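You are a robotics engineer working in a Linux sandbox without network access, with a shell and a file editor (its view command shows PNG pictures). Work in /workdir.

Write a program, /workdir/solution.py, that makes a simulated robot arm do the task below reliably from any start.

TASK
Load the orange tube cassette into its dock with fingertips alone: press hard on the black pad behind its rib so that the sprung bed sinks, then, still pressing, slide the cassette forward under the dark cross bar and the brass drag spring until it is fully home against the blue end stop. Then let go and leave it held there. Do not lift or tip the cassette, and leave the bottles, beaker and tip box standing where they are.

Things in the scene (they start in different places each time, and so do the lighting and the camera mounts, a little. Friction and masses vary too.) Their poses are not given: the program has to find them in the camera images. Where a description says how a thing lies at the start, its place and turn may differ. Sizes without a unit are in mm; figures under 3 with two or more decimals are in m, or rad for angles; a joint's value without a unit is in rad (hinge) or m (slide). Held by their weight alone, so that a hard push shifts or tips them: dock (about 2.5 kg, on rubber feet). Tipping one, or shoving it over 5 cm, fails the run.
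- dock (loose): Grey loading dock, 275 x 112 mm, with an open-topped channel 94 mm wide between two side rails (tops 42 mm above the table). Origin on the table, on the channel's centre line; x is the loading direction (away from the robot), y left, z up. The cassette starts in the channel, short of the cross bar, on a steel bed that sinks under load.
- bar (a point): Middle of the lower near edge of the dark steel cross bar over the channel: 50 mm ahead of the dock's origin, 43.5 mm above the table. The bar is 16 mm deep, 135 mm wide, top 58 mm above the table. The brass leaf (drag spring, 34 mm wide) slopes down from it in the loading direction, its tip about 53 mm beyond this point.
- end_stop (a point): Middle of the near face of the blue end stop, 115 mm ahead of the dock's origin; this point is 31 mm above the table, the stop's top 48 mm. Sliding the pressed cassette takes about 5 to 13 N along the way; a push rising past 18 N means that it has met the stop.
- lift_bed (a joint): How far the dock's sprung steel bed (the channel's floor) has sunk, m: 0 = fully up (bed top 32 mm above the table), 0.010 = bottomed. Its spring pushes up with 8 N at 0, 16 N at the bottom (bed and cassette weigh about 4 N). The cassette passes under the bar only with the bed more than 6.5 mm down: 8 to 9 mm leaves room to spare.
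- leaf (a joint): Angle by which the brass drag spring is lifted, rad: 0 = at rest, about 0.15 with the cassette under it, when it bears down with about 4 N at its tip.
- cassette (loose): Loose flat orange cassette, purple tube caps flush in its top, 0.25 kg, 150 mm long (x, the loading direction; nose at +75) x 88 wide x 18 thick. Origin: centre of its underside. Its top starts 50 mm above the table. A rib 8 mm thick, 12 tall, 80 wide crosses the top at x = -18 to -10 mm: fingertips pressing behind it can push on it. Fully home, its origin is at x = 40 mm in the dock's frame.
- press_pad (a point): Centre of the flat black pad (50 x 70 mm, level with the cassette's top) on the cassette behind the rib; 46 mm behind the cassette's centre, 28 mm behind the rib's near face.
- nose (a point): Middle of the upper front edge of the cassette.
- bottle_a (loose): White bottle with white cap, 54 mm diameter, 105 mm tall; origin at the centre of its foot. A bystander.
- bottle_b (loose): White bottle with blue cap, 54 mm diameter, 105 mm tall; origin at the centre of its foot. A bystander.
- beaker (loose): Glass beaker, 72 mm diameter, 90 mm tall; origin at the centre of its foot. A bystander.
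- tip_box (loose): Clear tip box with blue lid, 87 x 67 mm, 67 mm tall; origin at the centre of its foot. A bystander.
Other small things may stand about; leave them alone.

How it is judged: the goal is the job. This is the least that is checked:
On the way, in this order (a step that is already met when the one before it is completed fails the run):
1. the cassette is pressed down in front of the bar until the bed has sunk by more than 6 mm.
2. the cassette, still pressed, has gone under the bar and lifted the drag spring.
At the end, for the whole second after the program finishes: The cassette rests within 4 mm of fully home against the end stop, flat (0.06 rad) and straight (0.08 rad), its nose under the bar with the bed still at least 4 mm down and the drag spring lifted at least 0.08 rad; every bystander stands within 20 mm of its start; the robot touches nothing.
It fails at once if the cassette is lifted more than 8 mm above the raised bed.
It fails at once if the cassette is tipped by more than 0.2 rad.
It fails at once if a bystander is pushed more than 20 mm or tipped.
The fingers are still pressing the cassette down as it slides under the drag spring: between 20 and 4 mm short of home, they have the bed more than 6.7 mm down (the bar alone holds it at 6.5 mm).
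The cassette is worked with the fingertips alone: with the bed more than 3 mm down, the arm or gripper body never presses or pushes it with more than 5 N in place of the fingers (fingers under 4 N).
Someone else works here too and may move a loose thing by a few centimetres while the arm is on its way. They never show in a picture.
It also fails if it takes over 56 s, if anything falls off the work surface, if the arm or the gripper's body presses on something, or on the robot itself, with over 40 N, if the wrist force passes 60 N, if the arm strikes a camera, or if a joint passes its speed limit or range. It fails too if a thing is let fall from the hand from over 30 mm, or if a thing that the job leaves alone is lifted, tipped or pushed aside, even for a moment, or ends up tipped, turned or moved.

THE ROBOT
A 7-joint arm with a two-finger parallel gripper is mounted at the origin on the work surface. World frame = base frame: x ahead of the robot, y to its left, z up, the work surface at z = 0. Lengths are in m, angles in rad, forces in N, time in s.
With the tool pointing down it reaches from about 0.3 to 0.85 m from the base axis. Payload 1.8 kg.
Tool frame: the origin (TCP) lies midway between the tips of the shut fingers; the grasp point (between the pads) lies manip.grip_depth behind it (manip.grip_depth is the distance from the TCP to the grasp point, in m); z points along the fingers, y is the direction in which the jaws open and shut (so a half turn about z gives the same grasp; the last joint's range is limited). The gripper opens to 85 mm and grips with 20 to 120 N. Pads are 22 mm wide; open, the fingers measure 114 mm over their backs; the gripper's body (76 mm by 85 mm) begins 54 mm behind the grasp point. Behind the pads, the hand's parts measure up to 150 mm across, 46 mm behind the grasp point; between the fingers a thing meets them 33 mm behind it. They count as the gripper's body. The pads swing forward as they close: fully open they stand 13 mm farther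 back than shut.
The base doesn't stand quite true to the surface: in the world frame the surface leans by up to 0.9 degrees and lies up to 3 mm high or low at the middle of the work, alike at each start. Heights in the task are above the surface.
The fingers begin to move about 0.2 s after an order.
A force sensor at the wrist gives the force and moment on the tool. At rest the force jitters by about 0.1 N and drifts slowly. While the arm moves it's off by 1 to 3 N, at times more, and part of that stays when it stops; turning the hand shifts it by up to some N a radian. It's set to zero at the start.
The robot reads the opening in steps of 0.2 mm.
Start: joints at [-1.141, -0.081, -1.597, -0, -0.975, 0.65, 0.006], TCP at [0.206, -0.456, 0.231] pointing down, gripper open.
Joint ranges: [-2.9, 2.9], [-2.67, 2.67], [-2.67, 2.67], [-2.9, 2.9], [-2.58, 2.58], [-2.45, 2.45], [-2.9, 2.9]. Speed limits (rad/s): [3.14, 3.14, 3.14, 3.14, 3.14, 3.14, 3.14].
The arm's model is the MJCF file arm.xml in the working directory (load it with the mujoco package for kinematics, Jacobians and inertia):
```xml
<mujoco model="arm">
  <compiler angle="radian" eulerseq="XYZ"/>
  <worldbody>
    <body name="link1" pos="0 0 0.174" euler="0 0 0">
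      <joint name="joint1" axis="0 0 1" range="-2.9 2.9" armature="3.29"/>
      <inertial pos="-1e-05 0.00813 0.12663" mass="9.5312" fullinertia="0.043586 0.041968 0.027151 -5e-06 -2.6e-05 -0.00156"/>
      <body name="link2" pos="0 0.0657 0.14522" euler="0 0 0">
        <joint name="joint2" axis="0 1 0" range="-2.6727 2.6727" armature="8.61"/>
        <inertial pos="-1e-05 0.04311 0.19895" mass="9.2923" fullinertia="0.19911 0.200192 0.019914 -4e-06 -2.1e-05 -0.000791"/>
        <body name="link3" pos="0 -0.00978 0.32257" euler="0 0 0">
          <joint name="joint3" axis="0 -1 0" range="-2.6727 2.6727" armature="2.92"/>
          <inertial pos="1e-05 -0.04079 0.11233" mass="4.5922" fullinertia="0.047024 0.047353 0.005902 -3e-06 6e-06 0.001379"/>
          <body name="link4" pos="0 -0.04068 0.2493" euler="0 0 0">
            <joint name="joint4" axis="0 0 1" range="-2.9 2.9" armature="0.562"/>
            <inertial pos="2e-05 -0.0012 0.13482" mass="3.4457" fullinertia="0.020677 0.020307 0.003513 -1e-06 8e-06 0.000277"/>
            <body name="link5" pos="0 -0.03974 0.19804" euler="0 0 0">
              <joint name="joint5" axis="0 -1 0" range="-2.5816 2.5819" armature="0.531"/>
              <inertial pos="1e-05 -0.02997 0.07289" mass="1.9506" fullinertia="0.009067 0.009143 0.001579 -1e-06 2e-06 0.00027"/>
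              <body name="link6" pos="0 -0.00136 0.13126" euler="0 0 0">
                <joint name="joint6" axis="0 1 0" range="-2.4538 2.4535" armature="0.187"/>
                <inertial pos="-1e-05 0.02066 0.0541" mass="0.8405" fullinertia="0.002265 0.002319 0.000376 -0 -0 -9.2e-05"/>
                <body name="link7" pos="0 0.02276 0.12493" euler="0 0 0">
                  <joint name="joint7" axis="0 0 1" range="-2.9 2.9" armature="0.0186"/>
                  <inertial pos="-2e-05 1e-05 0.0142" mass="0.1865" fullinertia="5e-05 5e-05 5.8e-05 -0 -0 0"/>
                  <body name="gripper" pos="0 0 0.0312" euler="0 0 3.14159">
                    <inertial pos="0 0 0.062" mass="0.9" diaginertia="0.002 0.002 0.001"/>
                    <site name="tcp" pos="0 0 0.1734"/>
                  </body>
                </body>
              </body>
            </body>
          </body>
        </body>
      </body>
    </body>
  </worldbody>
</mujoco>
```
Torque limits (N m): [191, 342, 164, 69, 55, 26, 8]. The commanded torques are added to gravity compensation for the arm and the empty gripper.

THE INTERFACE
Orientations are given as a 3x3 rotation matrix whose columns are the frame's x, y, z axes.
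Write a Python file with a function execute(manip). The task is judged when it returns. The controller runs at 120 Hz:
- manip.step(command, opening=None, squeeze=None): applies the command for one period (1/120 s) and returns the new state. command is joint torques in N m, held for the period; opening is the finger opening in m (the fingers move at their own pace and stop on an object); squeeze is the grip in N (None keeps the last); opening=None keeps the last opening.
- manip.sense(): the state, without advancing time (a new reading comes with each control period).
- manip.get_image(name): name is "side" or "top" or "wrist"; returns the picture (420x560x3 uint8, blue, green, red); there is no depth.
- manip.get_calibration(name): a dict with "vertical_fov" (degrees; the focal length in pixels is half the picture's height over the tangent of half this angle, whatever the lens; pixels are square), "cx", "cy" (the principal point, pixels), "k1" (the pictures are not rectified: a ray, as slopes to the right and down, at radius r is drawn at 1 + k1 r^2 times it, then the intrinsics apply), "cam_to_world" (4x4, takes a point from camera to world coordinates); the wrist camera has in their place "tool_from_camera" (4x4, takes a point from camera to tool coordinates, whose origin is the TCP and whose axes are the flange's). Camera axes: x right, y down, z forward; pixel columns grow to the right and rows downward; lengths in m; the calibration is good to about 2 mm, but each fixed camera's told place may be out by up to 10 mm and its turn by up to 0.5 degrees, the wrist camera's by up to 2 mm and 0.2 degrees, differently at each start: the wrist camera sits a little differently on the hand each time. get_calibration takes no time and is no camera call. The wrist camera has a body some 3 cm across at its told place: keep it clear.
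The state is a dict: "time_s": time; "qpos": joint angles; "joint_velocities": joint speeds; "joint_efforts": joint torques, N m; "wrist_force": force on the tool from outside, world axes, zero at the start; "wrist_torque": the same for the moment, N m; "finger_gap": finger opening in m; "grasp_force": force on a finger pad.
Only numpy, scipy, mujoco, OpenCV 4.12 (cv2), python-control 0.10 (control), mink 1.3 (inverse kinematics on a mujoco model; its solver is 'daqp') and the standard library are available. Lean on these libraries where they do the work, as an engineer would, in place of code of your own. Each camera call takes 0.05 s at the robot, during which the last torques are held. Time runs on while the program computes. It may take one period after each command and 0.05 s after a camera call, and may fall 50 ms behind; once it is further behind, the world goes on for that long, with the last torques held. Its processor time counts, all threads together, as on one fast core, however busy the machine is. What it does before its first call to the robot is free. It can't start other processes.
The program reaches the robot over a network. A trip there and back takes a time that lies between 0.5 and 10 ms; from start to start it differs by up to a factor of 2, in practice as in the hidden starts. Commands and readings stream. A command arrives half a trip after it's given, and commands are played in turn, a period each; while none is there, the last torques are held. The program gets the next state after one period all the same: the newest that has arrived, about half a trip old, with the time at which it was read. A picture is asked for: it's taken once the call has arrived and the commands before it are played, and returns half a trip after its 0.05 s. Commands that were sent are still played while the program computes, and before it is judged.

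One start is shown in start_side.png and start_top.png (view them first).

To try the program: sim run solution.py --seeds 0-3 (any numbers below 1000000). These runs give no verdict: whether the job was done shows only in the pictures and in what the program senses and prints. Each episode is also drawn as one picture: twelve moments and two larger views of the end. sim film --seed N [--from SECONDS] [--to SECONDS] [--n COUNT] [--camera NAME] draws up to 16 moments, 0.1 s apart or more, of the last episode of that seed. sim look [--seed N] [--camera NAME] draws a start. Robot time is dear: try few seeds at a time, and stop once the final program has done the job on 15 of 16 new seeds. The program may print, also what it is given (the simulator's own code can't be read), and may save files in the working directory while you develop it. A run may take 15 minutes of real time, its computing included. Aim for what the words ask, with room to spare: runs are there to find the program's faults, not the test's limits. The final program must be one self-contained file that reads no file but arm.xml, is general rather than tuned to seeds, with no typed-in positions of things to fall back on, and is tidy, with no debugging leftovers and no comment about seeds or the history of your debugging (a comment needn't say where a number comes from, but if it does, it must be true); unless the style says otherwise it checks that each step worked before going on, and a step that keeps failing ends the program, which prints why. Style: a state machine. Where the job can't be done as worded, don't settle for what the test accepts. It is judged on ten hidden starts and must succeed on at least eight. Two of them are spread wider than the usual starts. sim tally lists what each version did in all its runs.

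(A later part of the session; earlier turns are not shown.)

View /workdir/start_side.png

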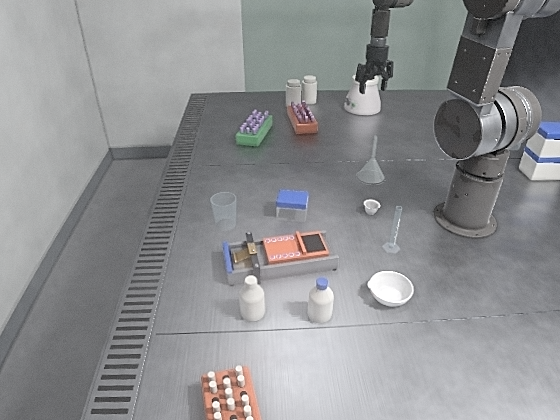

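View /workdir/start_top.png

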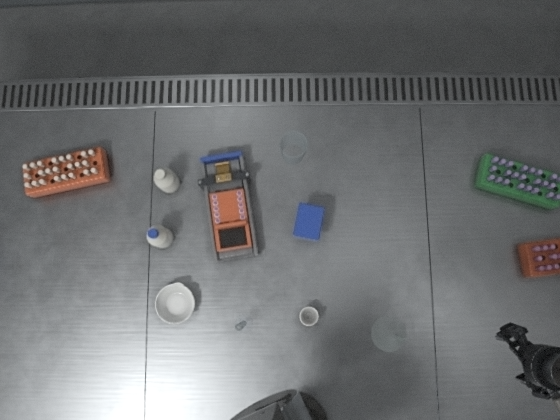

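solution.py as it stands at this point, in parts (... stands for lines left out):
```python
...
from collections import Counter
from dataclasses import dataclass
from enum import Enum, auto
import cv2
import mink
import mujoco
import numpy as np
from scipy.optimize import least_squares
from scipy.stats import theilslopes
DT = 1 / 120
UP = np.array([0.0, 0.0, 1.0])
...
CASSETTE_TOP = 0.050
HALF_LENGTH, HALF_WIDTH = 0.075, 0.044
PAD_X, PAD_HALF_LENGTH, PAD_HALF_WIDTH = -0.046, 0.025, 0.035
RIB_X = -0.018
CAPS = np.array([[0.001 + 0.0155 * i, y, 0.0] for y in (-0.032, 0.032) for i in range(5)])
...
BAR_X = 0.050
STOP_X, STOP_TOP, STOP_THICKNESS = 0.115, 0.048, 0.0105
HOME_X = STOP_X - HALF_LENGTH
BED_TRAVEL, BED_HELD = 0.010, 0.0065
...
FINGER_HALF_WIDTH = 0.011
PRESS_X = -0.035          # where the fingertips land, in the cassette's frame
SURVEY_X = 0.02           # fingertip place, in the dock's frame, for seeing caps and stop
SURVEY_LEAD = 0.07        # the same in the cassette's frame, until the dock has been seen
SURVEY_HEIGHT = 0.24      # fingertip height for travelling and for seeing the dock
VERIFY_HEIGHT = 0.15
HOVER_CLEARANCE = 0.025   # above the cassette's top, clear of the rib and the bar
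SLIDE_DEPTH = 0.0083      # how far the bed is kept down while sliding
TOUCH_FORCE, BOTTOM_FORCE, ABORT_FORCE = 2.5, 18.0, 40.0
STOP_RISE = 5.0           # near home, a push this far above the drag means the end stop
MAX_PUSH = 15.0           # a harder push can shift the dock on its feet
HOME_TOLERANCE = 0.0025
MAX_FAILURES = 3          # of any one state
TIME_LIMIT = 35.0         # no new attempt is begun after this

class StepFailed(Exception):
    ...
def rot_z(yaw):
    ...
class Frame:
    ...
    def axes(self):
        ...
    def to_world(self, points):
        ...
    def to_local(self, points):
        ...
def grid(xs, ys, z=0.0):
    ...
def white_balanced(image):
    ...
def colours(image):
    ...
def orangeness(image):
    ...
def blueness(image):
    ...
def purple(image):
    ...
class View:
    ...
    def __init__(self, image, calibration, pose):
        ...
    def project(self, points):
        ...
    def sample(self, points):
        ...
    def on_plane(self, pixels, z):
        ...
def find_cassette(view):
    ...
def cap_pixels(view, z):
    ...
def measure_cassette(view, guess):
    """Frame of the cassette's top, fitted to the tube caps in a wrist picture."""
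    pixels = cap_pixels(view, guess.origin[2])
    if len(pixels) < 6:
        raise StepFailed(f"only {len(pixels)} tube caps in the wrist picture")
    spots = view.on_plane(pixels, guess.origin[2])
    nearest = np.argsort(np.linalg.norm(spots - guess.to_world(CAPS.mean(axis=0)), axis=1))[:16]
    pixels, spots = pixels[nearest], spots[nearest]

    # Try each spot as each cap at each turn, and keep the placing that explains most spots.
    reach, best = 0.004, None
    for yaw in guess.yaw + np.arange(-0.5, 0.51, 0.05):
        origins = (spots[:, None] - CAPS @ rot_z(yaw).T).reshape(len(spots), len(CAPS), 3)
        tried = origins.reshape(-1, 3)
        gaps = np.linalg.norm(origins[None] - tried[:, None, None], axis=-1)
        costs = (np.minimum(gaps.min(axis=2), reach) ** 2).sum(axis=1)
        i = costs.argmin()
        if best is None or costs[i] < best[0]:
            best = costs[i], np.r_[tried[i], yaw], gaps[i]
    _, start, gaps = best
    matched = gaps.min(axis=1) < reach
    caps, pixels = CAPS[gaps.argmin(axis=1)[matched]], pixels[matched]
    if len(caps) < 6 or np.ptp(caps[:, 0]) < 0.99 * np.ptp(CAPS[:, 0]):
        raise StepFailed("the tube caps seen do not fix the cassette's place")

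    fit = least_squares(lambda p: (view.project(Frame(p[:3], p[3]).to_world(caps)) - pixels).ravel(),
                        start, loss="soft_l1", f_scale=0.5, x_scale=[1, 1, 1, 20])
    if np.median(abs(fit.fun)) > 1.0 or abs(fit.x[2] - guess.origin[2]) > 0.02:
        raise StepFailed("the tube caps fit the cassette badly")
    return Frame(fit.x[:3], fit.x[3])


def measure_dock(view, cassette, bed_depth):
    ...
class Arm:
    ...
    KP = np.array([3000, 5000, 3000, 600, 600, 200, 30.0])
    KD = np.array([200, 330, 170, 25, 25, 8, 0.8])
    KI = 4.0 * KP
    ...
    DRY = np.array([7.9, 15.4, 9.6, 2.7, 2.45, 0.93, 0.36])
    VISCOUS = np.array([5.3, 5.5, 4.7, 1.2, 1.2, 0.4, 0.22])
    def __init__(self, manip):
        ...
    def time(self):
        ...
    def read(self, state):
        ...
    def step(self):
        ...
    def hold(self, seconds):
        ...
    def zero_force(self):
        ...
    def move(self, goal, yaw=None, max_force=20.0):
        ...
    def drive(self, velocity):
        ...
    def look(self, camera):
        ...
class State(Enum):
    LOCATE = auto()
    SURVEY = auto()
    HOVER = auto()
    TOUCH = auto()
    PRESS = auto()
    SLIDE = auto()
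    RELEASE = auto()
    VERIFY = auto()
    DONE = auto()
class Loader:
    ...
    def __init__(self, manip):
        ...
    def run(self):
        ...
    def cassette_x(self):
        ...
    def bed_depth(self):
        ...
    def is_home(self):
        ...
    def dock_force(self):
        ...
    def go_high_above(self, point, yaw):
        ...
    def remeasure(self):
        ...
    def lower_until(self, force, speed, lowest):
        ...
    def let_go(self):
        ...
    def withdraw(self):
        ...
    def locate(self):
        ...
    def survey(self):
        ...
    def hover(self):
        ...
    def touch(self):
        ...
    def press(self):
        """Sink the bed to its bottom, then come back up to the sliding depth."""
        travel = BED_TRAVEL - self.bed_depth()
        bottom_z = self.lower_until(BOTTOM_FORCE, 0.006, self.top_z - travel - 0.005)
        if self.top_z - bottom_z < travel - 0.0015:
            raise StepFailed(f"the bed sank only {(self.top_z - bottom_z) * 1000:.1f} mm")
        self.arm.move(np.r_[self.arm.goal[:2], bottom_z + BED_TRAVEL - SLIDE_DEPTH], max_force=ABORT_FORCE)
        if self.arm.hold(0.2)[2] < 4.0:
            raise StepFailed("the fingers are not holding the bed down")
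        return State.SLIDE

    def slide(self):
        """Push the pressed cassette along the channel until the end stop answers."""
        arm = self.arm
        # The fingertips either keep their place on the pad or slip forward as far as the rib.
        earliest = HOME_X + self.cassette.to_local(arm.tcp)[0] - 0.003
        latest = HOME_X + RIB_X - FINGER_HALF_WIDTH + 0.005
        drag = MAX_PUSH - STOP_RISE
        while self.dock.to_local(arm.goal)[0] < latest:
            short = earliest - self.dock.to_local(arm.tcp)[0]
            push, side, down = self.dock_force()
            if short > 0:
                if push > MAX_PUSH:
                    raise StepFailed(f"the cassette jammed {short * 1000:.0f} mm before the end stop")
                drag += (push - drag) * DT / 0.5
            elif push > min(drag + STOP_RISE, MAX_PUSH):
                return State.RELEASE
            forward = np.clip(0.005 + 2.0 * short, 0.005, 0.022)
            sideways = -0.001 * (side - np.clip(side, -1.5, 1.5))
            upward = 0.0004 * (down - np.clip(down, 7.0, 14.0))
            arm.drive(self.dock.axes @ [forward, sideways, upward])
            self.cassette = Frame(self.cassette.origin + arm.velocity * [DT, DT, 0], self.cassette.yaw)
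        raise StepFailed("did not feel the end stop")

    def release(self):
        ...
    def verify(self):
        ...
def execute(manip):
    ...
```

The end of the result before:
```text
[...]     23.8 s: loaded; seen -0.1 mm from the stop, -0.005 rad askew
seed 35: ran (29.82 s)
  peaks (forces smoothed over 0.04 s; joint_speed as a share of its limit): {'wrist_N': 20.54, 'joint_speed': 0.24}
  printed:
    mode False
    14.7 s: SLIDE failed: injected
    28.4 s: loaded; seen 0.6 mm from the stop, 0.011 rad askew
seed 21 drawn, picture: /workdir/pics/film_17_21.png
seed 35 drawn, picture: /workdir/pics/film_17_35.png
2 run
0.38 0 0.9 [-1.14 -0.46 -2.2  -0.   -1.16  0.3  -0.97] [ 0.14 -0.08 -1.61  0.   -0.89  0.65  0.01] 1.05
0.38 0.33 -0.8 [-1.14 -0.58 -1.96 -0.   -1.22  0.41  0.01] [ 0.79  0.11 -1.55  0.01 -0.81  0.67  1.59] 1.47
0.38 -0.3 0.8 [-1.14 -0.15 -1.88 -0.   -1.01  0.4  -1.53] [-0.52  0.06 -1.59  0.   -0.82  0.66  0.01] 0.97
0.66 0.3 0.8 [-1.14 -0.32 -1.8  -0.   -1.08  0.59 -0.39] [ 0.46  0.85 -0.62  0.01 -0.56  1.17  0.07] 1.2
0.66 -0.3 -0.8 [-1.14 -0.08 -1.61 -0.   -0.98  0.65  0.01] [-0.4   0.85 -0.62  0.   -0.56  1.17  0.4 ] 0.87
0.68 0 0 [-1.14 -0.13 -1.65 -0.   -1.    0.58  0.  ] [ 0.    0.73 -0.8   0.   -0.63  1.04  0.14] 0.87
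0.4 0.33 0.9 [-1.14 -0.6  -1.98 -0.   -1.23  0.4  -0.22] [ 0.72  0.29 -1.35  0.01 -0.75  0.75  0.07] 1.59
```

```bash
cd /workdir; python - <<'E'
s=open('solution.py').read()
def rep(a,b):
    global s
    assert s.count(a)==1,a
    s=s.replace(a,b)
rep("""            if short > 0:
                if push""","""            if down < HOLD_FORCE:
                raise StepFailed("the fingers stopped holding the bed down")
            if short > 0:
                if push""")
rep("self.arm.hold(0.2)[2] < 4.0","self.arm.hold(0.2)[2] < HOLD_FORCE")
rep("TOUCH_FORCE, BOTTOM_FORCE, ABORT_FORCE = 2.5, 18.0, 40.0","TOUCH_FORCE, HOLD_FORCE, BOTTOM_FORCE, ABORT_FORCE = 2.5, 3.0, 18.0, 40.0")
rep("""                return State.RELEASE
""","""                print(f"{arm.time:.1f} s: met the stop at {push:.1f} N (drag {drag:.1f} N), pressing with {down:.1f} N")
                return State.RELEASE
""")
rep("""            forward = np.clip(0.005 + 2.0""","""            # Slow down for the stop; yield to the rails, and in height if the press leaves its band.
            forward = np.clip(0.005 + 2.0""")
rep("(spots[:, None] - CAPS @ rot_z(yaw).T).reshape(len(spots), len(CAPS), 3)","spots[:, None] - CAPS @ rot_z(yaw).T")
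rep('''        """Sink the bed to its bottom, then come back up to the sliding depth."""''','''        """Sink the bed to its bottom, which gives a sure depth, then ease up to the sliding depth."""''')
open('solution.py','w').write(s)
E
sed -n '1,50p;295,500p' solution.py; sim run solution.py --seeds 1000-1003
```

```text
"""Load the tube cassette into its dock with the shut fingertips.

A state machine. The top camera finds the cassette roughly; the wrist camera
measures it (by its tube caps) and the dock (by its end stop). Pressing and
sliding are position-controlled and guarded by the wrist force. Units: m, rad, N, s.
"""
from collections import Counter
from dataclasses import dataclass
from enum import Enum, auto

import cv2
import mink
import mujoco
import numpy as np
from scipy.optimize import least_squares
from scipy.stats import theilslopes

DT = 1 / 120
UP = np.array([0.0, 0.0, 1.0])

# The cassette, in its own frame. The caps' places were measured in wrist pictures.
CASSETTE_TOP = 0.050
HALF_LENGTH, HALF_WIDTH = 0.075, 0.044
PAD_X, PAD_HALF_LENGTH, PAD_HALF_WIDTH = -0.046, 0.025, 0.035
RIB_X = -0.018
CAPS = np.array([[0.001 + 0.0155 * i, y, 0.0] for y in (-0.032, 0.032) for i in range(5)])

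# The dock, in its own frame. The stop's thickness was measured in wrist pictures.
BAR_X = 0.050
STOP_X, STOP_TOP, STOP_THICKNESS = 0.115, 0.048, 0.0105
HOME_X = STOP_X - HALF_LENGTH
BED_TRAVEL, BED_HELD = 0.010, 0.0065

# How the job is done.
FINGER_HALF_WIDTH = 0.011
PRESS_X = -0.035          # where the fingertips land, in the cassette's frame
SURVEY_X = 0.02           # fingertip place, in the dock's frame, for seeing caps and stop
SURVEY_LEAD = 0.07        # the same in the cassette's frame, until the dock has been seen
SURVEY_HEIGHT = 0.24      # fingertip height for travelling and for seeing the dock
VERIFY_HEIGHT = 0.15
HOVER_CLEARANCE = 0.025   # above the cassette's top, clear of the rib and the bar
SLIDE_DEPTH = 0.0083      # how far the bed is kept down while sliding
TOUCH_FORCE, HOLD_FORCE, BOTTOM_FORCE, ABORT_FORCE = 2.5, 3.0, 18.0, 40.0
STOP_RISE = 5.0           # near home, a push this far above the drag means the end stop
MAX_PUSH = 15.0           # a harder push can shift the dock on its feet
HOME_TOLERANCE = 0.0025
MAX_FAILURES = 3          # of any one state
TIME_LIMIT = 35.0         # no new attempt is begun after this


            self.step()
            forces.append(self.force)
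        return np.mean(forces, axis=0)

    def zero_force(self):
        self.force_zero = self.force_zero + self.hold(0.25)
        self.force = np.zeros(3)

    def move(self, goal, yaw=None, max_force=20.0):
        """A smooth straight move; with a yaw, the tool ends pointing down and turned to it."""
        start, turn = self.goal, self.turn
        end_turn = turn if yaw is None else mink.SO3.from_matrix(rot_z(yaw) @ np.diag([1.0, -1.0, -1.0]))
        swing = (turn.inverse() @ end_turn).log()
        seconds = max(0.5, 3.4 * np.sqrt(np.linalg.norm(goal - start)), 1.3 * np.linalg.norm(swing))
        self.velocity = np.zeros(3)
        for u in np.linspace(0, 1, round(seconds / DT) + 1)[1:]:
            u = u ** 3 * (10 - 15 * u + 6 * u * u)
            self.goal, self.turn = start + u * (goal - start), turn @ mink.SO3.exp(u * swing)
            self.step()
            if np.linalg.norm(self.force) > max_force:
                raise StepFailed("the hand met something on its way")
        if np.linalg.norm(self.tcp - goal) > 0.005:
            raise StepFailed("the arm did not reach its goal")

    def drive(self, velocity):
        """One control period at a tool velocity, which is eased into."""
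        self.velocity = self.velocity + np.clip(velocity - self.velocity, -0.1 * DT, 0.1 * DT)
        self.goal = self.goal + self.velocity * DT
        self.step()
        if np.linalg.norm(self.force) > ABORT_FORCE:
            raise StepFailed("the force on the hand is too high")

    def look(self, camera):
        """Take a picture. Joint friction alone holds the arm while it is taken and worked on."""
        self.hold(0.25)
        self.manip.step(np.zeros(7))
        image = self.manip.get_image(camera)
        self.read(self.manip.sense())
        calibration = self.manip.get_calibration(camera)
        if camera != "wrist":
            return View(image, calibration, calibration["cam_to_world"])
        tool = np.eye(4)
        tool[:3, :3], tool[:3, 3] = self.axes, self.tcp
        return View(image, calibration, tool @ calibration["tool_from_camera"])


# ----------------------------------------------------------- state machine

class State(Enum):
    LOCATE = auto()
    SURVEY = auto()
    HOVER = auto()
    TOUCH = auto()
    PRESS = auto()
    SLIDE = auto()
    RELEASE = auto()
    VERIFY = auto()
    DONE = auto()


class Loader:
    """Each state is a method that returns the next state or raises StepFailed."""

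    def __init__(self, manip):
        self.arm = Arm(manip)
        self.start = self.arm.goal
        self.cassette = None    # frame of the cassette's top
        self.dock = None
        self.top_z = None       # fingertip height at which the pad was touched

    def run(self):
        handlers = {State.LOCATE: self.locate, State.SURVEY: self.survey, State.HOVER: self.hover,
                    State.TOUCH: self.touch, State.PRESS: self.press, State.SLIDE: self.slide,
                    State.RELEASE: self.release, State.VERIFY: self.verify}
        state, failures = State.LOCATE, Counter()
        while state is not State.DONE:
            try:
                state = handlers[state]()
            except StepFailed as failure:
                print(f"{self.arm.time:.1f} s: {state.name} failed: {failure}")
                failures[state] += 1
                if not self.withdraw() or failures[state] >= MAX_FAILURES or self.arm.time > TIME_LIMIT:
                    print(f"Giving up in {state.name}: {failure}")
                    return
                state = State.SURVEY if self.cassette else State.LOCATE
        self.arm.hold(0.1)

    # Helpers

    def cassette_x(self):
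        """How far along the dock the cassette was when last measured or pushed."""
        return self.dock.to_local(self.cassette.origin)[0]

    def bed_depth(self):
        """How far the bed was down then: the bar holds it once the nose is underneath."""
        return BED_HELD if self.dock and self.cassette_x() + HALF_LENGTH > BAR_X + 0.002 else 0.0

    def is_home(self):
        """Whether it was against the end stop and straight then."""
        return abs(HOME_X - self.cassette_x()) < HOME_TOLERANCE and abs(self.cassette.yaw - self.dock.yaw) < 0.06

    def dock_force(self):
        """The force with which the fingers push: along the dock, to its left, and down."""
        return (self.arm.force @ self.dock.axes) * [-1, -1, 1]

    def go_high_above(self, point, yaw):
        self.arm.move(np.r_[point[:2], SURVEY_HEIGHT], yaw)

    def remeasure(self):
        """Measure the cassette from where the hand is; it must still be where it was."""
        seen = measure_cassette(self.arm.look("wrist"), self.cassette)
        shift = np.linalg.norm((seen.origin - self.cassette.origin)[:2])
        if shift > 0.005 or abs(seen.yaw - self.cassette.yaw) > 0.03:
            self.dock = Frame(seen.to_world(self.cassette.to_local(self.dock.origin)),
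                              self.dock.yaw + seen.yaw - self.cassette.yaw)
            self.cassette = seen
            raise StepFailed(f"the cassette has been moved by {shift * 1000:.0f} mm")
        self.cassette = seen

    def lower_until(self, force, speed, lowest):
        while self.arm.force[2] < force:
            if self.arm.goal[2] < lowest:
                raise StepFailed(f"went down without meeting a force of {force} N")
            self.arm.drive(-speed * UP)
        self.arm.velocity = np.zeros(3)
        return self.arm.tcp[2]

    def let_go(self):
        """Ease the push, then rise off the cassette with next to no force along the dock."""
        arm, start = self.arm, self.arm.goal
        while self.dock_force()[0] > 4.0 and np.linalg.norm(arm.goal - start) < 0.005:
            arm.drive(self.dock.axes @ [-0.005, 0, 0])
        while arm.goal[2] < start[2] + BED_TRAVEL:
            push, _, down = self.dock_force()
            wanted_push = np.clip(0.3 * down - 0.5, -1.0, 2.0)
            forward = np.clip(0.0015 * (wanted_push - push), -0.006, 0.003)
            arm.drive(self.dock.axes @ [forward, 0, 0.008])
        arm.move(arm.goal + HOVER_CLEARANCE * UP)

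    def withdraw(self):
        """After a failure, get the hand clear of the cassette. Returns whether that worked."""
        try:
            self.arm.hold(0.1)
            if self.cassette and self.dock and self.arm.goal[2] < self.cassette.origin[2] + 0.015:
                self.let_go()
        except StepFailed as failure:
            print(f"Could not withdraw: {failure}")
            return False
        return True

    # States

    def locate(self):
        """Find the cassette from above, with the arm out of the top camera's way."""
        if np.linalg.norm(self.arm.goal - self.start) > 0.01:
            self.go_high_above(self.arm.goal, None)
            self.arm.move(self.start)
        self.cassette, self.dock = find_cassette(self.arm.look("top")), None
        return State.SURVEY

    def survey(self):
        """Measure cassette and dock with the wrist camera, from where both are in view."""
        lead = SURVEY_X - self.cassette_x() if self.dock else SURVEY_LEAD
        bed_depth = self.bed_depth()
        for _ in range(2):
            # Should the caps not be found, the cassette counts as lost.
            guess, self.cassette = self.cassette, None
            self.go_high_above(guess.to_world([lead, 0, 0]), guess.yaw)
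            view = self.arm.look("wrist")
            self.cassette = measure_cassette(view, guess)
            if np.linalg.norm((self.cassette.origin - guess.origin)[:2]) < 0.02:
                break
        self.dock = measure_dock(view, self.cassette, bed_depth)
        return State.VERIFY if self.is_home() else State.HOVER

    def hover(self):
        """Come down to just above the pad and check that nothing has been moved meanwhile."""
        self.arm.move(self.cassette.to_world([PRESS_X, 0, HOVER_CLEARANCE]), self.dock.yaw)
        self.remeasure()
        if self.arm.state["finger_gap"] > 0.003:
            raise StepFailed("the fingers have not shut")
        return State.TOUCH

    def touch(self):
        """Lower the fingertips onto the pad and check that it is the pad they are on."""
        arm, expected = self.arm, self.cassette.origin[2]
        arm.zero_force()
        arm.move(self.cassette.to_world([PRESS_X, 0, 0.008]), max_force=6.0)
        self.top_z = self.lower_until(TOUCH_FORCE, 0.007, expected - 0.008)
        self.remeasure()
        x, y, _ = self.cassette.to_local(arm.tcp)
        if abs(x - PRESS_X) > 0.006 or abs(y) > 0.01 or abs(self.top_z - expected) > 0.006:
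            raise StepFailed("the fingertips did not land on the pad")
        return State.PRESS

    def press(self):
        """Sink the bed to its bottom, which gives a sure depth, then ease up to the sliding depth."""
        travel = BED_TRAVEL - self.bed_depth()
        bottom_z = self.lower_until(BOTTOM_FORCE, 0.006, self.top_z - travel - 0.005)
        if self.top_z - bottom_z < travel - 0.0015:
            raise StepFailed(f"the bed sank only {(self.top_z - bottom_z) * 1000:.1f} mm")
        self.arm.move(np.r_[self.arm.goal[:2], bottom_z + BED_TRAVEL - SLIDE_DEPTH], max_force=ABORT_FORCE)
        if self.arm.hold(0.2)[2] < HOLD_FORCE:
            raise StepFailed("the fingers are not holding the bed down")
        return State.SLIDE

seed 1000: ran (20.57 s, 0.14 s of it while the program computed)
  peaks (forces smoothed over 0.04 s; joint_speed as a share of its limit): {'wrist_N': 19.8, 'joint_speed': 0.33}
  printed:
    15.5 s: met the stop at 9.0 N (drag 3.9 N), pressing with 10.2 N
    19.2 s: loaded; seen 0.1 mm from the stop, 0.000 rad askew
seed 1001: ran (20.86 s, 0.15 s of it while the program computed)
  peaks (forces smoothed over 0.04 s; joint_speed as a share of its limit): {'wrist_N': 19.63, 'joint_speed': 0.28}
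  printed:
    15.8 s: met the stop at 8.5 N (drag 3.4 N), pressing with 10.1 N
    19.5 s: loaded; seen -0.1 mm from the stop, 0.000 rad askew
seed 1002: ran (21.34 s, 0.15 s of it while the program computed)
  peaks (forces smoothed over 0.04 s; joint_speed as a share of its limit): {'wrist_N': 20.01, 'joint_speed': 0.27}
  printed:
    16.1 s: met the stop at 8.8 N (drag 3.8 N), pressing with 10.5 N
    19.9 s: loaded; seen -0.1 mm from the stop, 0.000 rad askew
seed 1003: ran (20.26 s, 0.16 s of it while the program computed)
  peaks (forces smoothed over 0.04 s; joint_speed as a share of its limit): {'wrist_N': 20.58, 'joint_speed': 0.28}
  printed:
    15.0 s: met the stop at 9.9 N (drag 4.7 N), pressing with 10.8 N
    18.9 s: loaded; seen -0.1 mm from the stop, 0.000 rad askew
seed 1000 drawn, picture: /workdir/pics/film_21_1000.png
seed 1001 drawn, picture: /workdir/pics/film_21_1001.png
seed 1002 drawn, picture: /workdir/pics/film_21_1002.png
seed 1003 drawn, picture: /workdir/pics/film_21_1003.png
4 run
```

View /workdir/pics/film_21_1000.png

```bash
cd /workdir; sim run solution.py --seeds 1004-1009
```

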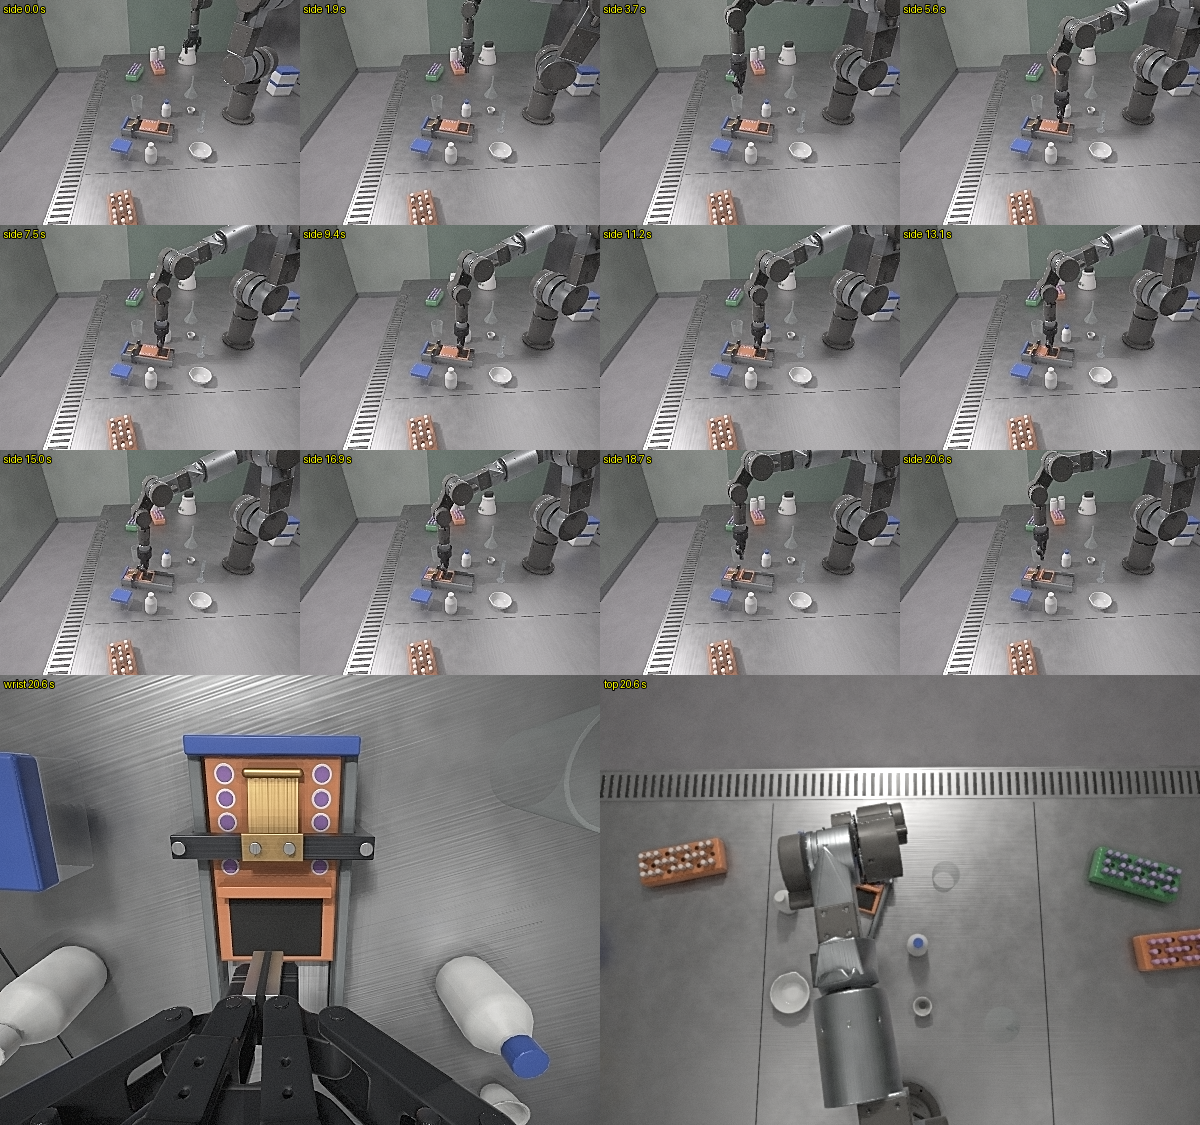

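```text
seed 1004: ran (20.3 s, 0.17 s of it while the program computed)
  peaks (forces smoothed over 0.04 s; joint_speed as a share of its limit): {'wrist_N': 20.3, 'joint_speed': 0.24}
  printed:
    15.2 s: met the stop at 8.8 N (drag 3.7 N), pressing with 10.3 N
    18.9 s: loaded; seen 0.1 mm from the stop, 0.000 rad askew
seed 1005: ran (20.6 s, 0.19 s of it while the program computed)
  peaks (forces smoothed over 0.04 s; joint_speed as a share of its limit): {'wrist_N': 19.97, 'joint_speed': 0.35}
  printed:
    15.5 s: met the stop at 9.2 N (drag 4.1 N), pressing with 10.5 N
    19.2 s: loaded; seen -0.1 mm from the stop, 0.000 rad askew
seed 1006: ran (19.79 s, 0.12 s of it while the program computed)
  peaks (forces smoothed over 0.04 s; joint_speed as a share of its limit): {'wrist_N': 20.38, 'joint_speed': 0.36}
  printed:
    14.8 s: met the stop at 8.9 N (drag 3.8 N), pressing with 10.6 N
    18.4 s: loaded; seen 0.1 mm from the stop, 0.000 rad askew
seed 1007: ran (20.11 s, 0.14 s of it while the program computed)
  peaks (forces smoothed over 0.04 s; joint_speed as a share of its limit): {'wrist_N': 20.24, 'joint_speed': 0.31}
  printed:
    15.2 s: met the stop at 8.8 N (drag 3.7 N), pressing with 10.0 N
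    18.7 s: loaded; seen -0.1 mm from the stop, 0.000 rad askew
seed 1008: ran (19.9 s, 0.05 s of it while the program computed)
  peaks (forces smoothed over 0.04 s; joint_speed as a share of its limit): {'wrist_N': 20.22, 'joint_speed': 0.33}
  printed:
    14.9 s: met the stop at 9.0 N (drag 3.9 N), pressing with 10.5 N
    18.5 s: loaded; seen 0.4 mm from the stop, 0.000 rad askew
seed 1009: ran (19.85 s, 0.05 s of it while the program computed)
  peaks (forces smoothed over 0.04 s; joint_speed as a share of its limit): {'wrist_N': 19.73, 'joint_speed': 0.24}
  printed:
    14.7 s: met the stop at 9.7 N (drag 4.6 N), pressing with 10.6 N
    18.4 s: loaded; seen 0.4 mm from the stop, 0.000 rad askew
seed 1004 drawn, picture: /workdir/pics/film_27_1004.png
seed 1005 drawn, picture: /workdir/pics/film_27_1005.png
seed 1006 drawn, picture: /workdir/pics/film_27_1006.png
seed 1007 drawn, picture: /workdir/pics/film_27_1007.png
seed 1008 drawn, picture: /workdir/pics/film_27_1008.png
seed 1009 drawn, picture: /workdir/pics/film_27_1009.png
6 run
```

```bash
cd /workdir; sim run solution.py --seeds 1010-1015 | grep -v drawn; sim tally; python - <<'E'
import cv2,glob,numpy as np
T=[];S=[]
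for s in range(1000,1016):
    im=cv2.imread(glob.glob(f'pics/film_*_{s}.png')[0])
    T.append(cv2.resize(im[675:,:600],(480,360)))
    S.append(np.hstack([im[40:200,70:240],im[490:650,970:1140]]))
g=lambda T:np.vstack([np.hstack(T[i:i+4]) for i in range(0,16,4)])
cv2.imwrite('w.png',g(T));cv2.imwrite('m.png',cv2.resize(g(S),None,fx=1.5,fy=1.5))
E
```

View /workdir/w.png

View /workdir/m.png

```text
seed 1010: ran (19.86 s, 0.18 s of it while the program computed)
  peaks (forces smoothed over 0.04 s; joint_speed as a share of its limit): {'wrist_N': 20.12, 'joint_speed': 0.29}
  printed:
    14.8 s: met the stop at 8.4 N (drag 3.4 N), pressing with 10.1 N
    18.5 s: loaded; seen 0.1 mm from the stop, 0.000 rad askew
seed 1011: ran (20.85 s, 0.16 s of it while the program computed)
  peaks (forces smoothed over 0.04 s; joint_speed as a share of its limit): {'wrist_N': 19.6, 'joint_speed': 0.34}
  printed:
    15.7 s: met the stop at 9.0 N (drag 3.9 N), pressing with 11.1 N
    19.4 s: loaded; seen 0.4 mm from the stop, 0.010 rad askew
seed 1012: ran (20.77 s, 0.11 s of it while the program computed)
  peaks (forces smoothed over 0.04 s; joint_speed as a share of its limit): {'wrist_N': 20.07, 'joint_speed': 0.35}
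  printed:
    15.5 s: met the stop at 9.8 N (drag 4.7 N), pressing with 10.5 N
    19.4 s: loaded; seen 0.4 mm from the stop, 0.000 rad askew
seed 1013: ran (20.41 s, 0.17 s of it while the program computed)
  peaks (forces smoothed over 0.04 s; joint_speed as a share of its limit): {'wrist_N': 20.02, 'joint_speed': 0.25}
  printed:
    15.2 s: met the stop at 9.8 N (drag 4.7 N), pressing with 10.0 N
    19.0 s: loaded; seen 0.1 mm from the stop, -0.004 rad askew
seed 1014: ran (20.17 s, 0.07 s of it while the program computed)
  peaks (forces smoothed over 0.04 s; joint_speed as a share of its limit): {'wrist_N': 20.46, 'joint_speed': 0.3}
  printed:
    15.2 s: met the stop at 8.6 N (drag 3.6 N), pressing with 10.6 N
    18.8 s: loaded; seen 0.1 mm from the stop, 0.000 rad askew
seed 1015: ran (20.7 s)
  peaks (forces smoothed over 0.04 s; joint_speed as a share of its limit): {'wrist_N': 20.28, 'joint_speed': 0.35}
  printed:
    15.8 s: met the stop at 9.1 N (drag 4.0 N), pressing with 10.1 N
    19.3 s: loaded; seen -0.1 mm from the stop, 0.000 rad askew
6 run
version 1, dev/p0.py: 1 runs, on seeds 0; peak wrist force 2 N, highest fall 0 mm, largest shift of a thing to be left alone 0 mm
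version 2, dev/p1.py: 1 runs, on seeds 0; peak wrist force 2 N, highest fall 0 mm, largest shift of a thing to be left alone 0 mm
version 3, dev/p2.py: 3 runs, on seeds 1-2,5; peak wrist force 2 N, highest fall 0 mm, largest shift of a thing to be left alone 0 mm
version 4, dev/logged.py: 2 runs, on seeds 1-2; peak wrist force 24 N, highest fall 0 mm, largest shift of a thing to be left alone 0 mm
version 5, dev/logged.py: 4 runs, on seeds 0-1,3-4; peak wrist force 21 N, highest fall 0 mm, largest shift of a thing to be left alone 0 mm
version 6, dev/logged.py: 4 runs, on seeds 21,23,35,41; peak wrist force 21 N, highest fall 0 mm, largest shift of a thing to be left alone 0 mm
version 7, dev/inject.py: 2 runs, on seeds 21,35; peak wrist force 20 N, highest fall 0 mm, largest shift of a thing to be left alone 0 mm
version 8, solution.py as it stands: 16 runs, on seeds 1000-1015; peak wrist force 21 N, highest fall 0 mm, largest shift of a thing to be left alone 0 mm
```

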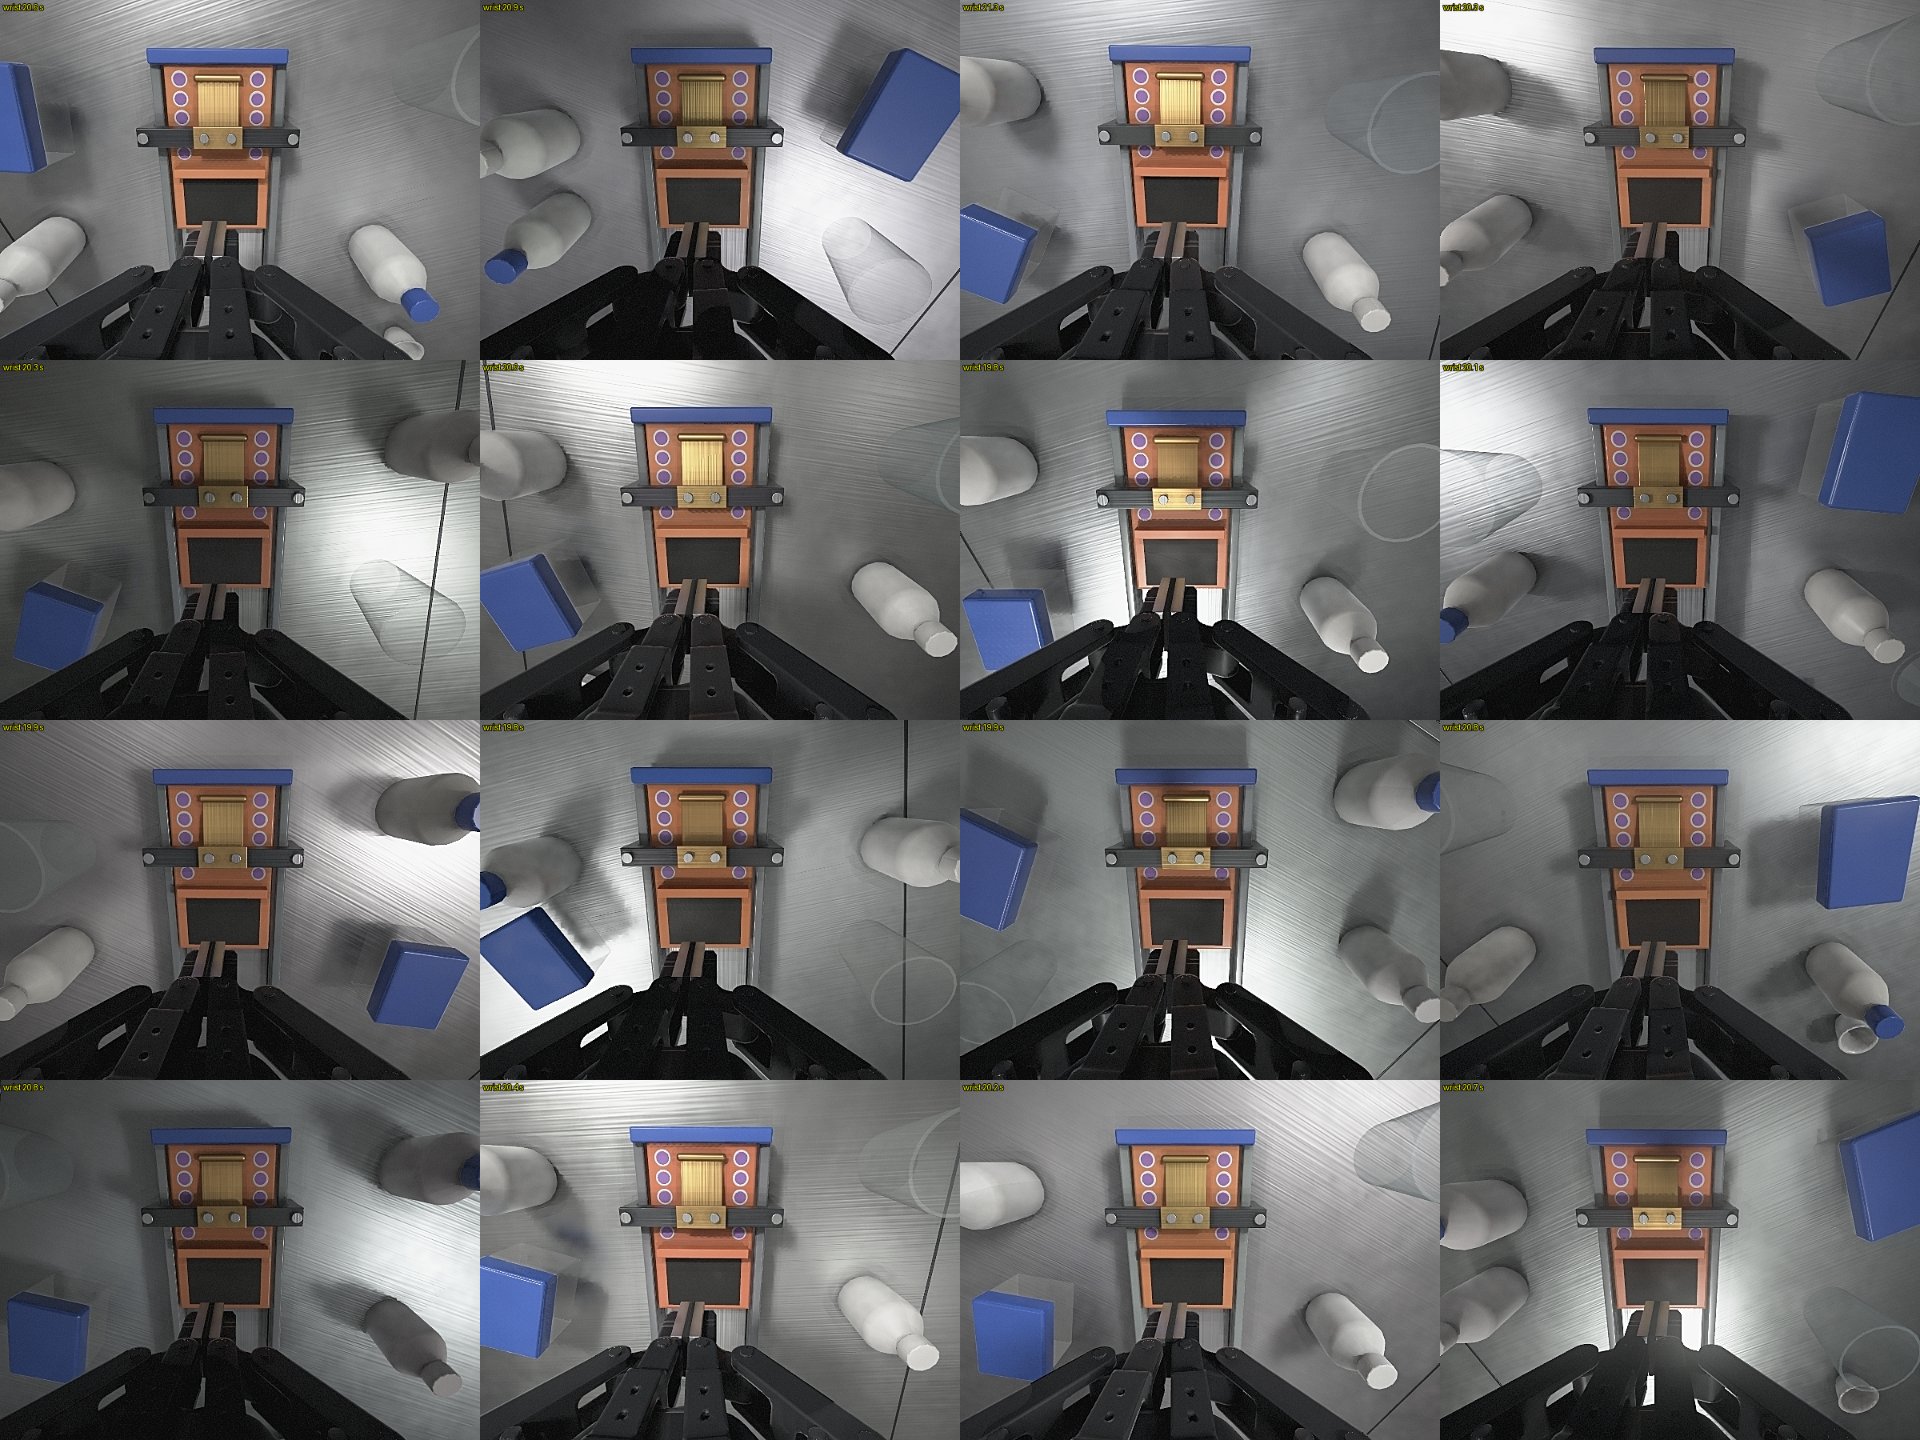

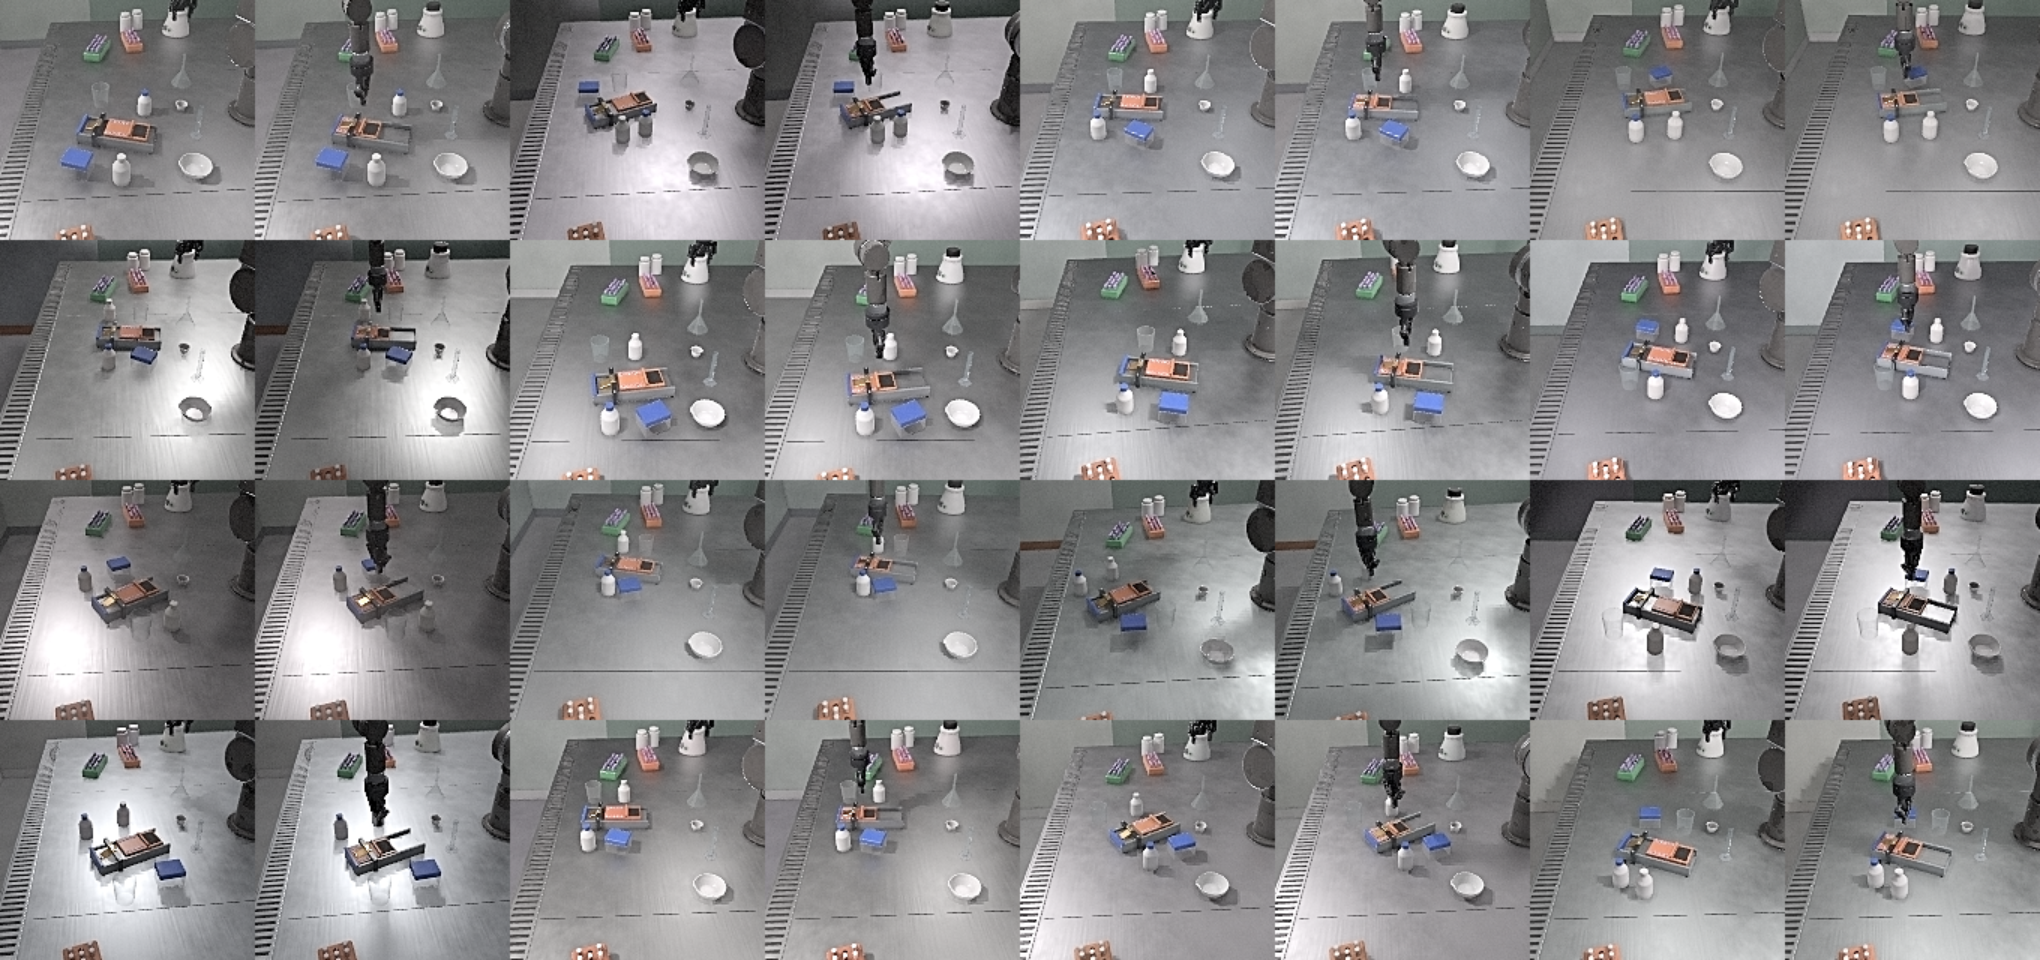

